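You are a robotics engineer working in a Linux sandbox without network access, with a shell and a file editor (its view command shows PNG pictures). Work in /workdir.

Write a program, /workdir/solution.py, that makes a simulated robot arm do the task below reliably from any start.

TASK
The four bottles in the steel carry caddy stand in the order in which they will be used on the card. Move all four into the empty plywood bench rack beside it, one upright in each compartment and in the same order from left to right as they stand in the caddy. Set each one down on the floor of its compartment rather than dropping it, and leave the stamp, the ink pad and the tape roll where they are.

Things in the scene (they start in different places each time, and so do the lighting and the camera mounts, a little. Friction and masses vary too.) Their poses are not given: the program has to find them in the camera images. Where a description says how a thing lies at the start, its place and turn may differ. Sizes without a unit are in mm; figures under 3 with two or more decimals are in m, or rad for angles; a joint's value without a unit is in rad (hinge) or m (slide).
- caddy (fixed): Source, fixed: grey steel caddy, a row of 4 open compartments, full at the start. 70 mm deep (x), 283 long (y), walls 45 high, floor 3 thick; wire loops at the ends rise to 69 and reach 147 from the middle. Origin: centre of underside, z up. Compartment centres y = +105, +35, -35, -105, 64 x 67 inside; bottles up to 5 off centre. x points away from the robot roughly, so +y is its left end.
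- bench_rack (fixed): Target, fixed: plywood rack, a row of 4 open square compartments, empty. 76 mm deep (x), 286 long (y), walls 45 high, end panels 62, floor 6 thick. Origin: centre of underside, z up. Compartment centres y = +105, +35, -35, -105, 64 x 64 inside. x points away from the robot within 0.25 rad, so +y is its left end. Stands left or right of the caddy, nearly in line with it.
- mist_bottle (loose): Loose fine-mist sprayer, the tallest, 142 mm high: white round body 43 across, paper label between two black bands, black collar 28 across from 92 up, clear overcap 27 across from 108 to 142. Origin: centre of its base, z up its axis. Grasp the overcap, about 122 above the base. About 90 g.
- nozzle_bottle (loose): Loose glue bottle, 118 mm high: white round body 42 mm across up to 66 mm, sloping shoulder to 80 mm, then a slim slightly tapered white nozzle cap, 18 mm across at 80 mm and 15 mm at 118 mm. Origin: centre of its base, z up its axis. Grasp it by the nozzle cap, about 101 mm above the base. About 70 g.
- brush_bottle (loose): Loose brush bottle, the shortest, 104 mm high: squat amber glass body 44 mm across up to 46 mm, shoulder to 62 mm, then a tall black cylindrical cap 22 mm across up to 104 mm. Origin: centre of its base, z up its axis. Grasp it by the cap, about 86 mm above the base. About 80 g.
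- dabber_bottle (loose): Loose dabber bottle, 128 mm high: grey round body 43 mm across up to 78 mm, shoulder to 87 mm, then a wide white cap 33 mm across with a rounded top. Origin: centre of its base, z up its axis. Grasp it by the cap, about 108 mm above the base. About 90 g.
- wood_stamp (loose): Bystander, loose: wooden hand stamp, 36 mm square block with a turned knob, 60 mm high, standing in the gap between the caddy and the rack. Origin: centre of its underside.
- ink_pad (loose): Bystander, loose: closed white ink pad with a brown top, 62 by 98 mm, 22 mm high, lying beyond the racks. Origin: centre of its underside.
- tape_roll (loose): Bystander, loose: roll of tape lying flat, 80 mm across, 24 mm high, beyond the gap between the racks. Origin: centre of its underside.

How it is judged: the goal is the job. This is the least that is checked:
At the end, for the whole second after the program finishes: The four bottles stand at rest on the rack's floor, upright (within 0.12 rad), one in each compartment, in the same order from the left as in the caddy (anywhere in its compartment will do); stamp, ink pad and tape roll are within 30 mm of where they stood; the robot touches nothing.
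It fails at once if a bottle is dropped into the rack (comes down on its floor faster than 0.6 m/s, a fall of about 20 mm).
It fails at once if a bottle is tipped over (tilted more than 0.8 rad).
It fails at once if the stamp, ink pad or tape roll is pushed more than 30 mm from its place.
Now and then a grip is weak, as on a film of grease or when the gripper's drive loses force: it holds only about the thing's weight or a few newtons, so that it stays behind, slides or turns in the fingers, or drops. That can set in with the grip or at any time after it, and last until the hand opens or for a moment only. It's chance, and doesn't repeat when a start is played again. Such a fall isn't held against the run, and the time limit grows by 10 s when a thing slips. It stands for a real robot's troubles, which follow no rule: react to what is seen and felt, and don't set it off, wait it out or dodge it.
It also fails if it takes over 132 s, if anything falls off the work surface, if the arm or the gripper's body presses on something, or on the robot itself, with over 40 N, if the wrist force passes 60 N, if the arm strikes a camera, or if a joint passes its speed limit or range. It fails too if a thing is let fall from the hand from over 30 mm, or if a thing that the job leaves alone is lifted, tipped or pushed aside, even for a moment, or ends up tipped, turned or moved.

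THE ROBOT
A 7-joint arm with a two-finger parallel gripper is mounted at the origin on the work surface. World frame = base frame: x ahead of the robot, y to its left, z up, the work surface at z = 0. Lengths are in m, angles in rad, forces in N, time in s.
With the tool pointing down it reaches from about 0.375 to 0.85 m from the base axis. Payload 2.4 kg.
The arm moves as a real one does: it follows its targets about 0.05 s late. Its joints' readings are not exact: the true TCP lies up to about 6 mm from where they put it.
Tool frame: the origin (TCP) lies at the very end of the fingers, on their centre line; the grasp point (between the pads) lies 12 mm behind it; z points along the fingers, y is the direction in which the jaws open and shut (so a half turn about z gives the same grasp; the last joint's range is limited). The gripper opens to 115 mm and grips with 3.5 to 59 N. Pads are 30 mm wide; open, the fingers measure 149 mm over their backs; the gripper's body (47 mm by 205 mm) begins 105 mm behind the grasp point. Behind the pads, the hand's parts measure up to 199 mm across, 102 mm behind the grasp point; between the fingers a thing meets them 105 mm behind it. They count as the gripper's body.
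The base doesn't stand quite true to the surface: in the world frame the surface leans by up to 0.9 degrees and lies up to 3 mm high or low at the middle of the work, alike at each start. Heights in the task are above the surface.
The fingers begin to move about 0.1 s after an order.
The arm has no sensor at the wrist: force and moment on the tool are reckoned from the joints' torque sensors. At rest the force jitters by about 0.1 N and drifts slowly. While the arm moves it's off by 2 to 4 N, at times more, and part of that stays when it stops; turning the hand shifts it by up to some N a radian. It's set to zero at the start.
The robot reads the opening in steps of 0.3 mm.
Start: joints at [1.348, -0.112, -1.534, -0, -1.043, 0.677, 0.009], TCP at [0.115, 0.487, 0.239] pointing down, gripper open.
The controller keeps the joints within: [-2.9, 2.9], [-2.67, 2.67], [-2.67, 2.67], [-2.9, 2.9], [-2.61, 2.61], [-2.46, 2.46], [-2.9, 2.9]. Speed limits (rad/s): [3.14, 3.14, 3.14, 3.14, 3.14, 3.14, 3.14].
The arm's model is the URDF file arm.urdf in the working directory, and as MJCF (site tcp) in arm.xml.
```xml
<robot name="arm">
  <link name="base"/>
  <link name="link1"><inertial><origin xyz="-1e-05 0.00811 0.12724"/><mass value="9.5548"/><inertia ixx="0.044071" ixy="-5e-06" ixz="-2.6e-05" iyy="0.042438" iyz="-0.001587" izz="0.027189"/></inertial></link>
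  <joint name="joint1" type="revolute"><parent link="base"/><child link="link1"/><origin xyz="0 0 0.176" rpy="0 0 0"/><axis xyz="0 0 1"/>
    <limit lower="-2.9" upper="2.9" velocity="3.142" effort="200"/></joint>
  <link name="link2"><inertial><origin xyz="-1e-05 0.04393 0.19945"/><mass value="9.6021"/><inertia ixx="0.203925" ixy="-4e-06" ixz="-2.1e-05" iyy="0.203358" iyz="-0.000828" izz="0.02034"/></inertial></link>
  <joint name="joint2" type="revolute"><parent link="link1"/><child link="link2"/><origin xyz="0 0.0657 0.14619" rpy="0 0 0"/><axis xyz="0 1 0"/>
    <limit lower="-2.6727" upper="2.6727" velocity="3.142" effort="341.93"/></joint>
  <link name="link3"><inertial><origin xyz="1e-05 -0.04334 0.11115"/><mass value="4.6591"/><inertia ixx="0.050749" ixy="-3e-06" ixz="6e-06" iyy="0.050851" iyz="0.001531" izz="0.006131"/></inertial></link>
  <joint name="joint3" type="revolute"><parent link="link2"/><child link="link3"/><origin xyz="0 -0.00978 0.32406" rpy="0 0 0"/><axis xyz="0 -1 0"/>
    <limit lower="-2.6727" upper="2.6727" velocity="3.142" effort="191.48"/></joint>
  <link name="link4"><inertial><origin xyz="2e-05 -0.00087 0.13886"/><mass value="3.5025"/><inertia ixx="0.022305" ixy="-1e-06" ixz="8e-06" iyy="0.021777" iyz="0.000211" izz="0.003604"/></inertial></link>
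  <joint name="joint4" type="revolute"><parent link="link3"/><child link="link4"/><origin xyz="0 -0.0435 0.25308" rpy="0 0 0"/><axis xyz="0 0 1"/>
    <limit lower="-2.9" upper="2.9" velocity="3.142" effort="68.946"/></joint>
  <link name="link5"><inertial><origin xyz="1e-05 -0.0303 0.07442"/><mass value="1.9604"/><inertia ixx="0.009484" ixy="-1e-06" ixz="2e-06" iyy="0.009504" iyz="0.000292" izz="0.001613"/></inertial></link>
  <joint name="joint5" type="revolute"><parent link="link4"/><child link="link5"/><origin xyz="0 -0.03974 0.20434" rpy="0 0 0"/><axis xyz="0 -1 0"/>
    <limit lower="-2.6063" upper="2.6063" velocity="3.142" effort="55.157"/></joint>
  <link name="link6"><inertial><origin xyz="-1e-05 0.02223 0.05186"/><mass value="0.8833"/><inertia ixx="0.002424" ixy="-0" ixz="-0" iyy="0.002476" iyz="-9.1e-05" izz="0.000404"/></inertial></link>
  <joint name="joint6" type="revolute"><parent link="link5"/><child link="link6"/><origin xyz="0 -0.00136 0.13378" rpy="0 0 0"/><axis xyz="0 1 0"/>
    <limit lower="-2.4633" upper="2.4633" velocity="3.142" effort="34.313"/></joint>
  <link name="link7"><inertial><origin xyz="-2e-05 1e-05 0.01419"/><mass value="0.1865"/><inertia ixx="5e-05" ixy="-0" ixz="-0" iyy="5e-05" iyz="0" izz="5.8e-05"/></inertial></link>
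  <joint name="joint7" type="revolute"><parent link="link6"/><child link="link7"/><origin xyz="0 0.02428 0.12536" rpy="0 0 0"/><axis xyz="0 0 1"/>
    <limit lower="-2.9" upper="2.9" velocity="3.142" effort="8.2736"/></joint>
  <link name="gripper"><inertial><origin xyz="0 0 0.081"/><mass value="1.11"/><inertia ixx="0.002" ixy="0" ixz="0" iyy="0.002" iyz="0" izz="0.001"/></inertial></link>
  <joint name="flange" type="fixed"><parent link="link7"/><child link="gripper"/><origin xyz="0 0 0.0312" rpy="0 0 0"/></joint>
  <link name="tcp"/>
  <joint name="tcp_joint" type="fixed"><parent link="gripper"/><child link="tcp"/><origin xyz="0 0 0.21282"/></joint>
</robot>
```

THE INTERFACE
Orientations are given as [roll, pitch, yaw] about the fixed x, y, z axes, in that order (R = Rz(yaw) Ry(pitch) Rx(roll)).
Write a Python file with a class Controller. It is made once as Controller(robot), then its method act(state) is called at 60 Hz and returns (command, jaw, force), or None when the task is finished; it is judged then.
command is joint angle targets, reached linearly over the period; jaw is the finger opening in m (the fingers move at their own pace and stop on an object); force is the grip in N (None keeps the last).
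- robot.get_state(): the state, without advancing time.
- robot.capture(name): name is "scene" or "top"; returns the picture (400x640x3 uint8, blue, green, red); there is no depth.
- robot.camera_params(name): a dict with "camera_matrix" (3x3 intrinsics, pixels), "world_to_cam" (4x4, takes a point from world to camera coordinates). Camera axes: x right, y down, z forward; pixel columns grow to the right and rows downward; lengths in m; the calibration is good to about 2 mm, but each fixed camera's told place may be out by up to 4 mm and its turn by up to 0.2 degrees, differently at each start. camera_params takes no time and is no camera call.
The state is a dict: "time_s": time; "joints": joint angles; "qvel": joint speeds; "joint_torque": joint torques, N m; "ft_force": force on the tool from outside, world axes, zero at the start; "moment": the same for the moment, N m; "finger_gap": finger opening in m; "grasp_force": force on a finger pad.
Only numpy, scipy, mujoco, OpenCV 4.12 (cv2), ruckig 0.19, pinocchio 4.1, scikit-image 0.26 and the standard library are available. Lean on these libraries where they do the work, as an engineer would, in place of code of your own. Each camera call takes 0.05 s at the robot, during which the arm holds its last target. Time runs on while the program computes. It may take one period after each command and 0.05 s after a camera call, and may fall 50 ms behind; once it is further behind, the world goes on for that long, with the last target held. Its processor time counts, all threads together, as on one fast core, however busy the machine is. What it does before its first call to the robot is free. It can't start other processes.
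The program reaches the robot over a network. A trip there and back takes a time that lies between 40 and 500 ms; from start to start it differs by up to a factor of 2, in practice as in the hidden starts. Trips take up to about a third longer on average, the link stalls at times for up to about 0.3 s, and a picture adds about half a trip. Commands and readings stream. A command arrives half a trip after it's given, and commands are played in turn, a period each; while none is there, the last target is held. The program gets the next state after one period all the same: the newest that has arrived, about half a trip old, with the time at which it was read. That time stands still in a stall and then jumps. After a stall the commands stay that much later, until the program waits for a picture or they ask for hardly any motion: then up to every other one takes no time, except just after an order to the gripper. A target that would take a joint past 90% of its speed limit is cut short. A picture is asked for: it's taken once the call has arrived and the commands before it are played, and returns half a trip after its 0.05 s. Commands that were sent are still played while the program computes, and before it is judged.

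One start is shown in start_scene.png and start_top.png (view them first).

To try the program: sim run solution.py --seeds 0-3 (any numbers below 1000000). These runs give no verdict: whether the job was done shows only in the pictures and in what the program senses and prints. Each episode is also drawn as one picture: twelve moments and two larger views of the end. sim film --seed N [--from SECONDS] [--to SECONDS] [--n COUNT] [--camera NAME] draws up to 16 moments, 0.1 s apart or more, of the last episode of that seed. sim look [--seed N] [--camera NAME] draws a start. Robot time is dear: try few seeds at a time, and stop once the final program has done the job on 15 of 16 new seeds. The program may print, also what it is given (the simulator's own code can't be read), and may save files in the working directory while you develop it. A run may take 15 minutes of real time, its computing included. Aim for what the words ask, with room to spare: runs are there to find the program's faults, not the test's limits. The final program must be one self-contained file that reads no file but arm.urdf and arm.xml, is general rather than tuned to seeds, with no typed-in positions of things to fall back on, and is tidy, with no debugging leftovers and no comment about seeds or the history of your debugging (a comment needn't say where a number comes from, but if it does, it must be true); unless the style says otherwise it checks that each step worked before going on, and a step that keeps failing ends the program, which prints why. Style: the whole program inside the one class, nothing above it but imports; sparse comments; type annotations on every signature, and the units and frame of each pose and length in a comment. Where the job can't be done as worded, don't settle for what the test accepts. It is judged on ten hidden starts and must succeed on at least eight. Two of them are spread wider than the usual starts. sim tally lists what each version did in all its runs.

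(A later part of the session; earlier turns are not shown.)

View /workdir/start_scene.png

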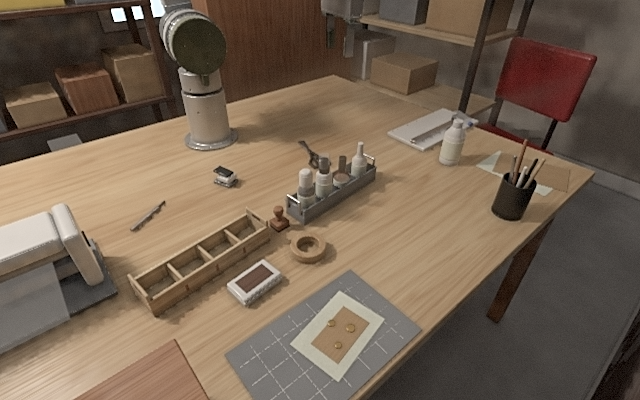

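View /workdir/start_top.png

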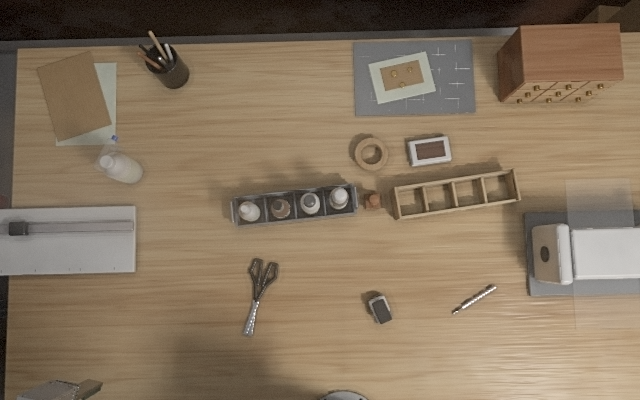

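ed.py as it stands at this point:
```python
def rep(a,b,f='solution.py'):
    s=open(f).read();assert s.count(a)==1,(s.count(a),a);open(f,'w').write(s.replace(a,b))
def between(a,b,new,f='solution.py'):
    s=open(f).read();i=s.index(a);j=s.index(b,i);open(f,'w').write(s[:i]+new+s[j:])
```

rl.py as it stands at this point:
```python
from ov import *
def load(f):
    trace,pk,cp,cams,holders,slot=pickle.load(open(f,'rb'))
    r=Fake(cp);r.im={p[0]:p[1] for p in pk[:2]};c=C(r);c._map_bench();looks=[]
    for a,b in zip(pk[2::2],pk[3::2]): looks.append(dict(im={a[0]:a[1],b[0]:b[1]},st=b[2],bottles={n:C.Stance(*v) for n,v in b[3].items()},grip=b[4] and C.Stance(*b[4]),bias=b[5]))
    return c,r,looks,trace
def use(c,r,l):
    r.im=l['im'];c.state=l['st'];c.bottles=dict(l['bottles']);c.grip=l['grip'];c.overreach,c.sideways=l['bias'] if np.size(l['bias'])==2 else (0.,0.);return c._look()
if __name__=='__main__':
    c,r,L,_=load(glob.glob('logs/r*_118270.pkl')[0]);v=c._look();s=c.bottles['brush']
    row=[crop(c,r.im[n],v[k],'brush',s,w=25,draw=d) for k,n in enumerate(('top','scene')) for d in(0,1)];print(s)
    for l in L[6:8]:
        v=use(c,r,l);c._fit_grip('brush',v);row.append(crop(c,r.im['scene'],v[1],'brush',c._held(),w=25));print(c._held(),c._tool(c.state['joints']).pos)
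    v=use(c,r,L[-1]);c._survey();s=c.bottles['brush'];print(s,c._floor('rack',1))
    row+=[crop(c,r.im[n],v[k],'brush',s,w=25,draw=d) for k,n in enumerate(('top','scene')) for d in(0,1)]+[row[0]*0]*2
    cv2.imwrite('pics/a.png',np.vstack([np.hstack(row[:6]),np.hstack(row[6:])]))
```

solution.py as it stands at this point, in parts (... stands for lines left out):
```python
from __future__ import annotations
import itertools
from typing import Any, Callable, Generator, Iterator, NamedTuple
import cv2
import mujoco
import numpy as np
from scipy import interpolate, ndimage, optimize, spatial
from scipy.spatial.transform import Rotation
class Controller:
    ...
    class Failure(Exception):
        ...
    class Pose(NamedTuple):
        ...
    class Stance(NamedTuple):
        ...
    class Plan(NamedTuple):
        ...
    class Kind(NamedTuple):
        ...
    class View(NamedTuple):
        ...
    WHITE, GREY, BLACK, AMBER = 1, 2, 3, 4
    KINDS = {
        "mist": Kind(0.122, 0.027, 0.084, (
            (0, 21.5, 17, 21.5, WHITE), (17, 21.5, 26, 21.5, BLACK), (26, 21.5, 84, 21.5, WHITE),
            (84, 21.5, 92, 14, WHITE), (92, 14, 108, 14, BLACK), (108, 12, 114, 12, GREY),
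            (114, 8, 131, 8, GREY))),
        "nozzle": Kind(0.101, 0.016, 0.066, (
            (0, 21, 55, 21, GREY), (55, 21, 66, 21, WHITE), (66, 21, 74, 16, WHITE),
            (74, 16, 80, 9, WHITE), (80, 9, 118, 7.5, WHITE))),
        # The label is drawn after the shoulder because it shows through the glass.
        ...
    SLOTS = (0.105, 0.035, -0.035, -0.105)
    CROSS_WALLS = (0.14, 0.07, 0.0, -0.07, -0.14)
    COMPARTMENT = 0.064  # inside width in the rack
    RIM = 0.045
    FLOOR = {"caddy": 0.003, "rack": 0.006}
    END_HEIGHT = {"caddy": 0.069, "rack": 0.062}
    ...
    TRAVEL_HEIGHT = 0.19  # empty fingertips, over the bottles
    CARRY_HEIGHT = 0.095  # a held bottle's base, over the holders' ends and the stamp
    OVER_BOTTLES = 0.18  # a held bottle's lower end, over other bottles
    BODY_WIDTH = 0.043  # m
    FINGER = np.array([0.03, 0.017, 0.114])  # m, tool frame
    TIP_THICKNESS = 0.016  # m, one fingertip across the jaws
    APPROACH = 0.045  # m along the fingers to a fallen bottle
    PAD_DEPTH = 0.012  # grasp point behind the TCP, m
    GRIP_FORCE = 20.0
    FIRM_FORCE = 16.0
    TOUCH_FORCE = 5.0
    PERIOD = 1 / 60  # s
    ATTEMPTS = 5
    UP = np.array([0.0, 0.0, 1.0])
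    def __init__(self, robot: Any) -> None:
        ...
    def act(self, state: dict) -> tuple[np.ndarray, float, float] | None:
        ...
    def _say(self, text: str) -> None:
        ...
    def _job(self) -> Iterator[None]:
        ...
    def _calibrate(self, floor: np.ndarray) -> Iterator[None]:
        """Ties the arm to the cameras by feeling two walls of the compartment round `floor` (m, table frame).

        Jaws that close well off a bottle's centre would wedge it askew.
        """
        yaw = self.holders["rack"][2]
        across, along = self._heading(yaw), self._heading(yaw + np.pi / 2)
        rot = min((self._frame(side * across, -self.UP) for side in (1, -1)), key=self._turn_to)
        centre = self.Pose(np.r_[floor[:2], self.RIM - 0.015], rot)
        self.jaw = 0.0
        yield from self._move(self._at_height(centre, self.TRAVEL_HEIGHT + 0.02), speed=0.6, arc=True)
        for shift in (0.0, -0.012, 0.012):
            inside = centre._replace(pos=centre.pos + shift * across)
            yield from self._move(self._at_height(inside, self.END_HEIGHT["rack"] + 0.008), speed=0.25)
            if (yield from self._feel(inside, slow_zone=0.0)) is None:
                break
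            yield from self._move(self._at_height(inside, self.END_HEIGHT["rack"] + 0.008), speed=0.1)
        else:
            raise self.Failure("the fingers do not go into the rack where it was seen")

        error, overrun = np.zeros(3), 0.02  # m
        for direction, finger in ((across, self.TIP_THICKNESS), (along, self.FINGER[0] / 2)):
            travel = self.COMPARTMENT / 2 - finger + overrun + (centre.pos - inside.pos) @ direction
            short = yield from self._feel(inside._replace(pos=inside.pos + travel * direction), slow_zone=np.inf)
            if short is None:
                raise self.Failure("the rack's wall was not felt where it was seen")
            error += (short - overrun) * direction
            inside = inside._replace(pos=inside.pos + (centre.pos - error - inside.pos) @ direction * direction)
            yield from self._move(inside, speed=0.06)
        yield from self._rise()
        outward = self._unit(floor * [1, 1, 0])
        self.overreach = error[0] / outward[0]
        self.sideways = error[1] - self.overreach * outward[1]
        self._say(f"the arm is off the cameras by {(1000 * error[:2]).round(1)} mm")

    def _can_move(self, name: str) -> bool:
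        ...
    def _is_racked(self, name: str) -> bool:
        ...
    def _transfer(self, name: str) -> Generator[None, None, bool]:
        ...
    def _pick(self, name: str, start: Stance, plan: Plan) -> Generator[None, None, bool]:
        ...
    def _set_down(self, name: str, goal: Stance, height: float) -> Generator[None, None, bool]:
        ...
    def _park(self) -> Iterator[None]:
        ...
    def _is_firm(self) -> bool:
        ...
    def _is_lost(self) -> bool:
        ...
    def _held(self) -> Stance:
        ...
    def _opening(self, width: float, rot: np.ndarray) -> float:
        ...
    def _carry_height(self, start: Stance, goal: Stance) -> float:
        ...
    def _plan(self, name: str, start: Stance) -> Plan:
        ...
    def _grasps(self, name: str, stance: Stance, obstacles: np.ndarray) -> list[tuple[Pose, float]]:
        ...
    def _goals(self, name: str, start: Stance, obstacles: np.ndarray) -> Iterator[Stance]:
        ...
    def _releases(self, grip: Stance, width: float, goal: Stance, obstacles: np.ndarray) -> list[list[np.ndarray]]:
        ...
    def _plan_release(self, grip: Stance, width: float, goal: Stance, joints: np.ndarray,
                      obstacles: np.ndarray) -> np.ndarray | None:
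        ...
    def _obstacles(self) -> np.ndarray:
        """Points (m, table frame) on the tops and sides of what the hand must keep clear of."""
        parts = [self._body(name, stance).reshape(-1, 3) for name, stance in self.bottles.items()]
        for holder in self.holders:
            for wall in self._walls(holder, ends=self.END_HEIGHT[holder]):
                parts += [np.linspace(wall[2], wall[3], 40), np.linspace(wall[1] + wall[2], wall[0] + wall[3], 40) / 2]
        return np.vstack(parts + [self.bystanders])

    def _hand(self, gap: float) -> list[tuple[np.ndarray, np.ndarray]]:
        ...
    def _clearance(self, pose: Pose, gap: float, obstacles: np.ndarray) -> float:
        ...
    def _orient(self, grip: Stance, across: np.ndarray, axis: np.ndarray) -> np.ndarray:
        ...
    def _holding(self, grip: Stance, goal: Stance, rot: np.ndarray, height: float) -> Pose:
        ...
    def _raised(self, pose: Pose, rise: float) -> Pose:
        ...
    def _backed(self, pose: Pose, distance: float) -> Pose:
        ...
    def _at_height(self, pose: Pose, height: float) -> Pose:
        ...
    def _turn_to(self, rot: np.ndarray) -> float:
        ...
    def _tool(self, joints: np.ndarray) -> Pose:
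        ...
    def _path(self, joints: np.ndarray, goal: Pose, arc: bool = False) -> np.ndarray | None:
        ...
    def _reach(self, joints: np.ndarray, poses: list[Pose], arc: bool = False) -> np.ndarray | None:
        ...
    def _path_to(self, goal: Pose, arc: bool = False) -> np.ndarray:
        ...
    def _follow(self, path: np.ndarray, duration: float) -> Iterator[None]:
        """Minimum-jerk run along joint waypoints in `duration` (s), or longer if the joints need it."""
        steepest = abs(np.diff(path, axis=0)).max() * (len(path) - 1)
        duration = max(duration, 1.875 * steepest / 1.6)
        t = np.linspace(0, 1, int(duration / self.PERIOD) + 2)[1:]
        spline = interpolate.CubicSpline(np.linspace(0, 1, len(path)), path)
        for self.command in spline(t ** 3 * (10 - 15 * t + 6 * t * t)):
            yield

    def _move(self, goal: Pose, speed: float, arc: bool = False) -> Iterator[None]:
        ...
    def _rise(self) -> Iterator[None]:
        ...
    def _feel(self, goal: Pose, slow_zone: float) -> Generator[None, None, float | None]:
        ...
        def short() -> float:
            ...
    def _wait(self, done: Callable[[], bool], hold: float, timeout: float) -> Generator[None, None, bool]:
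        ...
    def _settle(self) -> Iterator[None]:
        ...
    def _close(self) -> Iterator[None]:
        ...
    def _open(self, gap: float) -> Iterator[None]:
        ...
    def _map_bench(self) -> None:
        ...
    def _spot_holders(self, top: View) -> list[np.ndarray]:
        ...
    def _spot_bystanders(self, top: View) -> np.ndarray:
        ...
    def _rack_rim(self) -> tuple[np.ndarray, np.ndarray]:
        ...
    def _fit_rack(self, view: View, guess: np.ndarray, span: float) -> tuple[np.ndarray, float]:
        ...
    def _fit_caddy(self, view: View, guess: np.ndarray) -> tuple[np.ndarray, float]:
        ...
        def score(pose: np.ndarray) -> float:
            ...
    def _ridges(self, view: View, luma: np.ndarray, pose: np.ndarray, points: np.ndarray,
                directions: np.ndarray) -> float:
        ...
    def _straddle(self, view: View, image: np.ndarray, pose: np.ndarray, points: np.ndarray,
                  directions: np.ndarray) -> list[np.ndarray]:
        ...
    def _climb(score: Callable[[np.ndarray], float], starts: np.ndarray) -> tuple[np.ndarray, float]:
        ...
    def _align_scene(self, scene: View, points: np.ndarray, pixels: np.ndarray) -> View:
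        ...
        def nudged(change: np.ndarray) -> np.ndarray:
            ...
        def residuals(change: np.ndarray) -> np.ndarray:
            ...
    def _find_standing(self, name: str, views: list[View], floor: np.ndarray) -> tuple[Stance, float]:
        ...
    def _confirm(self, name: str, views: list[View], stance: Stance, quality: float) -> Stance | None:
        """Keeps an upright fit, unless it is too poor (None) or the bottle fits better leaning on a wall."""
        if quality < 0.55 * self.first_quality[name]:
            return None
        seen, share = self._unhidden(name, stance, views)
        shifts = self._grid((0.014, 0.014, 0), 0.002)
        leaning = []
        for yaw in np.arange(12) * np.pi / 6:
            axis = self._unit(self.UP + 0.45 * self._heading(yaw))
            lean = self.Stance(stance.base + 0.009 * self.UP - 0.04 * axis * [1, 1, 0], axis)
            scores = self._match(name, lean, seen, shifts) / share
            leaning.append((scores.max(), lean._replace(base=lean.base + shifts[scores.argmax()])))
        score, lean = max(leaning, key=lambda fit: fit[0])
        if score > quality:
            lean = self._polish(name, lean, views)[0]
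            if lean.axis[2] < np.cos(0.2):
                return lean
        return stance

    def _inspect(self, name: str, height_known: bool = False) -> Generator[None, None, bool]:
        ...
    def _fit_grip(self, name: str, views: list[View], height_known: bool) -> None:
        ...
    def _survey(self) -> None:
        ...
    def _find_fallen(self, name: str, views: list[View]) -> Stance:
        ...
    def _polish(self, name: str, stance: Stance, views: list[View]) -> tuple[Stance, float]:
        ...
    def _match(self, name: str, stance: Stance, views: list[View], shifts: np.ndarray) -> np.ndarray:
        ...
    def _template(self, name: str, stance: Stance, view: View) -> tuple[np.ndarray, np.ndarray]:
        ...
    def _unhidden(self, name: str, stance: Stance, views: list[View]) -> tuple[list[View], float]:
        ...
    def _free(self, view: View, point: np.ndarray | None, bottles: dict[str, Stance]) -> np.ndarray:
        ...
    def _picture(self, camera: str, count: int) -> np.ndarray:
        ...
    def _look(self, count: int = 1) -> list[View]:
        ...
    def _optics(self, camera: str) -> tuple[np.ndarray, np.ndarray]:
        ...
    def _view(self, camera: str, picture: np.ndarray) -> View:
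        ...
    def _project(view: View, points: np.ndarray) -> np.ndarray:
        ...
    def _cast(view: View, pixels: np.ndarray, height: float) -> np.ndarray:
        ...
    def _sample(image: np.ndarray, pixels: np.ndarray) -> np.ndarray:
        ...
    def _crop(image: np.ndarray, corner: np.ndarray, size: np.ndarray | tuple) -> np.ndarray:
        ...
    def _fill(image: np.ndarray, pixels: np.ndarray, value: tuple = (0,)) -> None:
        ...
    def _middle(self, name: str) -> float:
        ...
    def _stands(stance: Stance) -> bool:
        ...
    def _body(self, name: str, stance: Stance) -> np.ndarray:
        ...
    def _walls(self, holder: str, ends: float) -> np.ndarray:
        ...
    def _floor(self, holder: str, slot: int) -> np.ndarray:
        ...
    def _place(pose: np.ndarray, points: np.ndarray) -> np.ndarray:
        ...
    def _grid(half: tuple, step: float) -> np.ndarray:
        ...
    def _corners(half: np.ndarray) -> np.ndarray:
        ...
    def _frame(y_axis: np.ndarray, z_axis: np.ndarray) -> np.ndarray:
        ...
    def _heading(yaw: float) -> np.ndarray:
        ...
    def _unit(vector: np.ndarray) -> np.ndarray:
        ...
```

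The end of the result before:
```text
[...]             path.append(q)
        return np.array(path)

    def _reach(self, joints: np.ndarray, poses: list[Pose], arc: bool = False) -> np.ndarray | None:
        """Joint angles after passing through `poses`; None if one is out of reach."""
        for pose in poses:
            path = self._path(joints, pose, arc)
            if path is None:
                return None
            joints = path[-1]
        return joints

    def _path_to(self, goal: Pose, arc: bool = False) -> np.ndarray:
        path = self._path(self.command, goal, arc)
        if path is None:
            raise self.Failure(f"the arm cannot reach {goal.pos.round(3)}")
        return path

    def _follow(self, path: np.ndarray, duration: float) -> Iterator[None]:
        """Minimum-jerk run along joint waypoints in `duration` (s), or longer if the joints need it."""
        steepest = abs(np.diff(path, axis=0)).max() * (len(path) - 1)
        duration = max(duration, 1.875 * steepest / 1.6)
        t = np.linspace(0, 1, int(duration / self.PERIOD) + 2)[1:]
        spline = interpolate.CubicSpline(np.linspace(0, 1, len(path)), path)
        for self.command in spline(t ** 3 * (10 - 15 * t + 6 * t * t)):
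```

```bash
cd /workdir; python - <<'E'
from ed import *
rep('''        for self.command in spline(t ** 3 * (10 - 15 * t + 6 * t * t)):
            yield''','''        for joints in spline(t ** 3 * (10 - 15 * t + 6 * t * t)):
            self.command = joints
            yield''')
rep('''                parts += [np.linspace(wall[2], wall[3], 40), np.linspace(wall[1] + wall[2], wall[0] + wall[3], 40) / 2]''','''                crest = np.linspace(wall[2], wall[3], 40)
                parts += [crest, crest * [1, 1, 0.5]]''')
rep('''            inside = inside._replace(pos=inside.pos + (centre.pos - error - inside.pos) @ direction * direction)
''','''            to_middle = (centre.pos - error - inside.pos) @ direction
            inside = inside._replace(pos=inside.pos + to_middle * direction)
''')
E
cat solution.py devtail.py > dev.py; cat dev.py fault.py > devf.py; sim run devf.py --seeds 14,15,16 | grep -v "short=\|drawn"
```

```text
seed 14: ran (103.97 s, 3.6 s of it while the program computed)
  peaks (forces smoothed over 0.04 s; joint_speed as a share of its limit): {'wrist_N': 16.71, 'joint_speed': 0.5}
  printed:
    [  0.0 s] from the left: brush, nozzle, mist, dabber
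    [ 13.5 s] the arm is off the cameras by [2.5 3.9] mm
    [ 17.0 s]    INJECT held 14 mm higher than believed
    [ 18.2 s]    brush grip d=[-0. -1. 12.] ang=0.00 gap=20.8 F=20
    [ 18.7 s] brush: weak grip, putting it back to grip afresh
    [ 24.4 s] brush: set down 2 mm from its mark
    [ 29.1 s]    brush grip d=[ 0.  1. -3.] ang=0.00 gap=21.4 F=20
    [ 31.5 s]    brush grip d=[-1. -1. -1.] ang=0.00 gap=21.4 F=20
    [ 37.5 s] brush: set down 2 mm from its mark
    [ 43.4 s]    nozzle grip d=[ 1.  0. -0.] ang=-0.00 gap=15.6 F=20
    [ 45.5 s]    INJECT unseen slide of 15 mm
    [ 45.8 s]    nozzle grip d=[-2.  0. 14.] ang=-0.00 gap=15.6 F=20
    [ 51.6 s] nozzle: set down 0 mm from its mark
    [ 57.5 s]    mist grip d=[-1.  1.  0.] ang=-0.00 gap=26.6 F=20
    [ 59.7 s]    mist grip d=[-2. -1. -2.] ang=-0.00 gap=26.6 F=20
    [ 60.1 s]    INJECT 15 mm aiming error
    [ 63.0 s] mist: touched 42 mm early, looking again
    [ 63.8 s]    mist grip d=[ -5. -11.   0.] ang=-0.00 gap=26.6 F=20
    [ 69.8 s] mist: set down 1 mm from its mark
    [ 75.6 s]    dabber grip d=[-1. -0.  0.] ang=-0.00 gap=32.3 F=20
    [ 77.5 s]    INJECT drop dabber u=1.00
    [ 77.8 s]    dabber grip d=[ 2. -1. 34.] ang=-0.00 gap=35.9 F=0
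    [ 78.2 s] dabber: slipped out of the fingers
    [ 80.8 s]    survey {'mist': [3.0, -3.0, 0.0], 'nozzle': [0.0, 0.0, 0.0], 'brush': [-1.0, 1.0, 0.0], 'dabber': [4.0, 1.0, 14.0]}
    [ 80.8 s]    plan width=0.033 pick_tilt=0.59 goal=[0.547 0.196 0.006] [0. 0. 1.]
    [ 90.1 s]    dabber grip d=[1. 0. 1.] ang=0.00 gap=32.6 F=20
    [ 92.3 s]    dabber grip d=[ 2. -0.  1.] ang=0.00 gap=32.6 F=20
    [ 98.6 s] dabber: set down 5 mm from its mark
    [101.2 s]    survey {'mist': [3.0, -3.0, 0.0], 'nozzle': [0.0, 0.0, 0.0], 'brush': [-1.0, 1.0, 0.0], 'dabber': [-0.0, -1.0, 0.0]}
    [101.2 s] done: all four bottles stand in the rack in order
    /workdir/logs/r225288235_101698.pkl
seed 15: ran (116.16 s, 5.62 s of it while the program computed)
  peaks (forces smoothed over 0.04 s; joint_speed as a share of its limit): {'wrist_N': 22.62, 'joint_speed': 0.58}
  printed:
    [  0.0 s] from the left: nozzle, brush, mist, dabber
    [ 14.2 s] the arm is off the cameras by [3.9 1.5] mm
    [ 17.6 s]    INJECT held 14 mm higher than believed
    [ 18.7 s]    nozzle grip d=[-1. -1. 20.] ang=0.00 gap=12.6 F=20
    [ 19.1 s] nozzle: weak grip, putting it back to grip afresh
    [ 24.4 s] nozzle: not seen standing where it was set down
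    [ 27.5 s]    survey {'mist': [-41.0, -372.0, -3.0], 'nozzle': [-41.0, -373.0, -3.0], 'brush': [-43.0, -371.0, -3.0], 'dabber': [-44.0, -371.0, -3.0]}
    [ 35.6 s]    nozzle grip d=[-1.  0.  0.] ang=-0.00 gap=15.6 F=20
    [ 38.1 s]    nozzle grip d=[-2. -1.  0.] ang=-0.00 gap=15.6 F=20
    [ 43.8 s] nozzle: not seen standing where it was set down
    [ 46.2 s]    survey {'mist': [-41.0, -372.0, -3.0], 'nozzle': [0.0, -1.0, 0.0], 'brush': [-43.0, -372.0, -3.0], 'dabber': [-44.0, -371.0, -3.0]}
    [ 54.4 s]    brush grip d=[-1.  1.  0.] ang=-0.00 gap=21.4 F=20
    [ 56.4 s]    INJECT unseen slide of 15 mm
    [ 56.8 s]    brush grip d=[-8. -2. 16.] ang=-0.00 gap=21.4 F=20
    [ 62.6 s] brush: set down 6 mm from its mark
    [ 68.2 s]    mist grip d=[-0. -0.  0.] ang=0.00 gap=26.6 F=20
    [ 70.7 s]    mist grip d=[-1. -1. -0.] ang=0.00 gap=26.6 F=20
    [ 71.1 s]    INJECT 15 mm aiming error
    [ 73.4 s] mist: touched 41 mm early, looking again
    [ 74.2 s]    mist grip d=[ -2. -12.  -0.] ang=0.00 gap=26.6 F=20
    [ 80.2 s] mist: set down 2 mm from its mark
    [ 85.8 s]    dabber grip d=[0. 0. 0.] ang=-0.00 gap=32.3 F=20
    [ 87.9 s]    INJECT drop dabber u=1.00
    [ 88.2 s] dabber: hard to see in the hand, going on by touch
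    [ 88.2 s]    dabber grip d=[0. 0. 0.] ang=-0.00 gap=35.9 F=0
    [ 88.7 s] dabber: slipped out of the fingers
    [ 91.0 s]    survey {'mist': [2.0, -3.0, 0.0], 'nozzle': [-1.0, -1.0, 0.0], 'brush': [0.0, 5.0, 0.0], 'dabber': [13.0, -1.0, 12.0]}
    [ 91.0 s]    plan width=0.033 pick_tilt=0.37 goal=[0.554 0.032 0.006] [0. 0. 1.]
    [101.5 s]    dabber grip d=[ 0. -0. -0.] ang=0.26 gap=32.3 F=20
    [104.7 s]    dabber grip d=[ 0. -0. -0.] ang=0.26 gap=32.3 F=20
    [110.7 s] dabber: set down 3 mm from its mark
    [113.3 s]    survey {'mist': [2.0, -3.0, 0.0], 'nozzle': [-1.0, -1.0, 0.0], 'brush': [0.0, 5.0, 0.0], 'dabber': [4.0, 0.0, 0.0]}
    [113.3 s] done: all four bottles stand in the rack in order
    /workdir/logs/r225323990_357492.pkl
seed 16: ran (85.08 s, 4.38 s of it while the program computed)
  peaks (forces smoothed over 0.04 s; joint_speed as a share of its limit): {'wrist_N': 14.31, 'joint_speed': 0.51}
  printed:
    [  0.0 s] from the left: brush, nozzle, mist, dabber
    [ 14.5 s] the arm is off the cameras by [ 3.1 -3.1] mm
    [ 18.4 s]    INJECT held 14 mm higher than believed
    [ 19.5 s]    dabber grip d=[ 1.  0. 13.] ang=0.00 gap=31.8 F=20
    [ 19.9 s] dabber: weak grip, putting it back to grip afresh
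    [ 25.1 s] dabber: set down 2 mm from its mark
    [ 29.5 s]    dabber grip d=[ 1.  0. -0.] ang=-0.00 gap=32.6 F=20
    [ 31.7 s]    dabber grip d=[ 1.  1. -0.] ang=-0.00 gap=32.6 F=20
    [ 37.7 s] dabber: set down 2 mm from its mark
    [ 43.9 s]    mist grip d=[-0. -0. -0.] ang=-0.00 gap=26.6 F=20
    [ 45.8 s]    INJECT unseen slide of 15 mm
    [ 46.2 s]    mist grip d=[ 0. -2. 12.] ang=-0.00 gap=26.6 F=20
    [ 51.5 s] mist: set down 3 mm from its mark
    [ 57.2 s]    nozzle grip d=[-0.  0. -0.] ang=-0.00 gap=15.6 F=20
    [ 59.5 s]    nozzle grip d=[-0.  0.  0.] ang=-0.00 gap=15.6 F=20
    [ 59.9 s]    INJECT 15 mm aiming error
    [ 62.3 s] nozzle: touched 37 mm early, looking again
    [ 63.2 s]    nozzle grip d=[ -0. -14.   0.] ang=-0.00 gap=15.6 F=20
    [ 69.1 s] nozzle: set down 2 mm from its mark
    [ 74.9 s]    brush grip d=[-1. -0. -0.] ang=0.00 gap=21.4 F=20
    [ 76.8 s]    INJECT drop brush u=1.00
    [ 77.1 s] brush: hard to see in the hand, going on by touch
    [ 77.1 s]    brush grip d=[0. 0. 0.] ang=0.00 gap=24.7 F=0
    [ 77.5 s] brush: slipped out of the fingers
    [ 80.3 s] brush: found at [ 0.528 -0.011  0.024], tilted 0.94 rad
    [ 80.3 s]    survey {'mist': [-3.0, -1.0, 0.0], 'nozzle': [0.0, -1.0, 0.0], 'dabber': [2.0, -2.0, 0.0], 'brush': [3.0, 18.0, 18.0]}
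    [ 80.3 s] stopped: no room to grip the brush bottle where it is
    /workdir/logs/r225256195_496828.pkl
3 run
```

```bash
cd /workdir; export OMP_NUM_THREADS=1 OPENBLAS_NUM_THREADS=1; cat > v16.py <<'E'
from rl import *
R=[]
c,r,L,tr=load('logs/r225323990_357492.pkl')
for l in L:
    t=l['st']['time_s']
    if l['grip'] is None and (24<t<25 or 43<t<44.5):
        v=use(c,r,l);fit=c._find_standing('nozzle',v,c._floor('caddy' if t<30 else 'rack',0));print(fit,c.first_quality,c._confirm('nozzle',v,*fit),[c._unhidden('nozzle',fit[0],[w])[1] for w in v],[c._find_standing('nozzle',[w],fit[0].base)[1] for w in v])
        R+=[crop(c,r.im[m],v[k],'nozzle',fit[0],S=4,w=38,h=45) for k,m in enumerate(('top','scene'))]
c,r,L,tr=load('logs/r225256195_496828.pkl');v=use(c,r,L[-1]);c.grip=None;c._survey();s=c.bottles.pop('brush');print(s,len(c._grasps('brush',s,c._obstacles())))
R+=[crop(c,r.im[m],v[k],'brush',s,S=4,w=38,h=45) for k,m in enumerate(('top','scene'))]
try: print(c._plan('brush',s))
except C.Failure as e: print(e)
cv2.imwrite('pics/a.png',np.hstack(R))
E
python v16.py
```

View /workdir/pics/a.png

```text
[  0.0 s] from the left: nozzle, brush, mist, dabber
(Stance(base=array([ 0.541, -0.132,  0.003]), axis=array([0., 0., 1.])), np.float64(1.055858925203724)) {'mist': np.float64(0.904421489823276), 'nozzle': np.float64(1.024685882841151), 'brush': np.float64(0.6604601647694283), 'dabber': np.float64(1.0623324291924725)} Stance(base=array([ 0.504, -0.112,  0.011]), axis=array([ 0.58 , -0.316,  0.751])) [0.4, np.float32(0.73995304)] [np.float64(0.0), np.float64(1.0690357418574887)]
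(Stance(base=array([0.581, 0.242, 0.006]), axis=array([0., 0., 1.])), np.float64(1.0128243329166855)) {'mist': np.float64(0.904421489823276), 'nozzle': np.float64(1.024685882841151), 'brush': np.float64(0.6604601647694283), 'dabber': np.float64(1.0623324291924725)} Stance(base=array([0.549, 0.286, 0.008]), axis=array([ 0.329, -0.457,  0.826])) [0.4, np.float32(0.73047435)] [np.float64(0.0), np.float64(1.011611931008608)]
[  0.0 s] from the left: brush, nozzle, mist, dabber
[ 80.3 s] brush: found at [ 0.528 -0.011  0.024], tilted 0.94 rad
Stance(base=array([ 0.528, -0.011,  0.024]), axis=array([-0.306, -0.746,  0.592])) 0
no room to grip the brush bottle where it is
```

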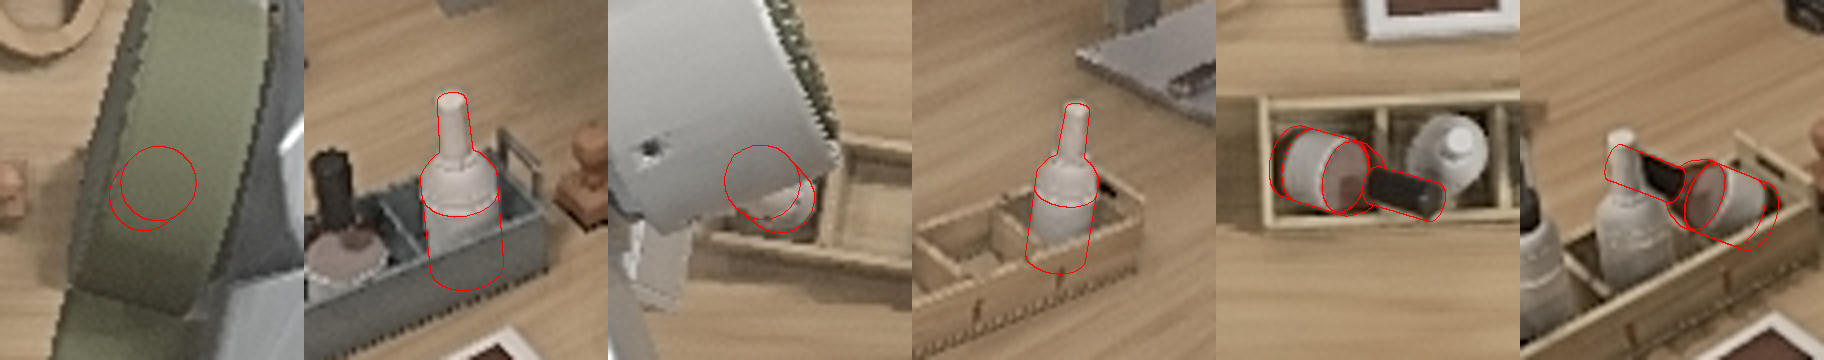

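```bash
cd /workdir; python - <<'E'
from ed import *
rep('''        shifts = self._grid((0.014, 0.014, 0), 0.002)
''','''        if len(seen) < 2:  # one camera cannot tell a lean toward it
            return stance
        shifts = self._grid((0.014, 0.014, 0), 0.002)
''')
E
time sim run solution.py --seeds 200-207
```

```text
seed 200: ran (73.41 s, 2.26 s of it while the program computed)
  peaks (forces smoothed over 0.04 s; joint_speed as a share of its limit): {'wrist_N': 19.26, 'joint_speed': 0.5}
  printed:
    [  0.0 s] from the left: dabber, mist, nozzle, brush
    [ 14.2 s] the arm is off the cameras by [ 0.3 -2.3] mm
    [ 26.8 s] dabber: set down 3 mm from its mark
    [ 40.5 s] mist: set down 5 mm from its mark
    [ 54.3 s] nozzle: set down 2 mm from its mark
    [ 68.3 s] brush: set down 1 mm from its mark
    [ 70.7 s] done: all four bottles stand in the rack in order
seed 201: ran (74.73 s, 2.41 s of it while the program computed)
  peaks (forces smoothed over 0.04 s; joint_speed as a share of its limit): {'wrist_N': 15.1, 'joint_speed': 0.51}
  printed:
    [  0.0 s] from the left: dabber, brush, mist, nozzle
    [ 13.8 s] the arm is off the cameras by [5.  1.2] mm
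    [ 26.5 s] dabber: set down 1 mm from its mark
    [ 40.3 s] brush: set down 1 mm from its mark
    [ 54.2 s] mist: set down 2 mm from its mark
    [ 58.7 s] nozzle: poor grip, 16 mm and 15 N
    [ 69.0 s] nozzle: set down 2 mm from its mark
    [ 72.0 s] done: all four bottles stand in the rack in order
seed 202: ran (74.17 s, 2.25 s of it while the program computed)
  peaks (forces smoothed over 0.04 s; joint_speed as a share of its limit): {'wrist_N': 13.45, 'joint_speed': 0.51}
  printed:
    [  0.0 s] from the left: brush, nozzle, mist, dabber
    [ 13.8 s] the arm is off the cameras by [5.4 1.8] mm
    [ 26.9 s] dabber: set down 5 mm from its mark
    [ 40.5 s] mist: set down 1 mm from its mark
    [ 54.3 s] nozzle: set down 1 mm from its mark
    [ 68.6 s] brush: set down 3 mm from its mark
    [ 71.6 s] done: all four bottles stand in the rack in order
seed 203: ran (74.13 s, 2.94 s of it while the program computed)
  peaks (forces smoothed over 0.04 s; joint_speed as a share of its limit): {'wrist_N': 16.28, 'joint_speed': 0.52}
  printed:
    [  0.0 s] from the left: nozzle, brush, dabber, mist
    [ 14.2 s] the arm is off the cameras by [2.8 4.6] mm
    [ 27.3 s] nozzle: set down 2 mm from its mark
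    [ 41.0 s] brush: set down 2 mm from its mark
    [ 55.0 s] dabber: set down 5 mm from its mark
    [ 68.6 s] mist: set down 5 mm from its mark
    [ 71.4 s] done: all four bottles stand in the rack in order
seed 204: ran (72.71 s, 2.28 s of it while the program computed)
  peaks (forces smoothed over 0.04 s; joint_speed as a share of its limit): {'wrist_N': 16.56, 'joint_speed': 0.51}
  printed:
    [  0.0 s] from the left: mist, dabber, brush, nozzle
    [ 13.8 s] the arm is off the cameras by [ 7.  -2.6] mm
    [ 26.6 s] mist: set down 0 mm from its mark
    [ 39.9 s] dabber: set down 1 mm from its mark
    [ 54.0 s] brush: set down 2 mm from its mark
    [ 67.4 s] nozzle: set down 1 mm from its mark
    [ 69.9 s] done: all four bottles stand in the rack in order
seed 205: ran (81.76 s, 3.09 s of it while the program computed)
  peaks (forces smoothed over 0.04 s; joint_speed as a share of its limit): {'wrist_N': 18.88, 'joint_speed': 0.51}
  printed:
    [  0.0 s] from the left: nozzle, mist, dabber, brush
    [ 13.0 s] the arm is off the cameras by [5.6 3.8] mm
    [ 17.8 s] nozzle: slipped out of the fingers
    [ 35.7 s] nozzle: set down 1 mm from its mark
    [ 49.4 s] mist: set down 0 mm from its mark
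    [ 63.2 s] dabber: set down 2 mm from its mark
    [ 77.0 s] brush: set down 2 mm from its mark
    [ 79.2 s] done: all four bottles stand in the rack in order
seed 206: ran (76.02 s, 2.27 s of it while the program computed)
  peaks (forces smoothed over 0.04 s; joint_speed as a share of its limit): {'wrist_N': 15.89, 'joint_speed': 0.51}
  printed:
    [  0.0 s] from the left: mist, brush, nozzle, dabber
    [ 14.4 s] the arm is off the cameras by [4.6 2.6] mm
    [ 28.0 s] dabber: set down 2 mm from its mark
    [ 41.9 s] nozzle: set down 0 mm from its mark
    [ 56.1 s] brush: set down 2 mm from its mark
    [ 70.2 s] mist: set down 2 mm from its mark
    [ 73.2 s] done: all four bottles stand in the rack in order
seed 207: ran (77.52 s, 2.83 s of it while the program computed)
  peaks (forces smoothed over 0.04 s; joint_speed as a share of its limit): {'wrist_N': 16.87, 'joint_speed': 0.51}
  printed:
    [  0.0 s] from the left: nozzle, mist, brush, dabber
    [ 14.7 s] the arm is off the cameras by [2.  0.5] mm
    [ 27.3 s] dabber: set down 2 mm from its mark
    [ 41.6 s] brush: set down 2 mm from its mark
    [ 55.5 s] mist: set down 3 mm from its mark
    [ 61.0 s] nozzle: poor grip, 16 mm and 3 N
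    [ 71.8 s] nozzle: set down 1 mm from its mark
    [ 74.8 s] done: all four bottles stand in the rack in order
seed 200 drawn, picture: /workdir/pics/film_93_200.png
seed 201 drawn, picture: /workdir/pics/film_93_201.png
seed 202 drawn, picture: /workdir/pics/film_93_202.png
seed 203 drawn, picture: /workdir/pics/film_93_203.png
seed 204 drawn, picture: /workdir/pics/film_93_204.png
seed 205 drawn, picture: /workdir/pics/film_93_205.png
seed 206 drawn, picture: /workdir/pics/film_93_206.png
seed 207 drawn, picture: /workdir/pics/film_93_207.png
8 run

real	4m27.860s
user	0m0.043s
sys	0m0.008s
```

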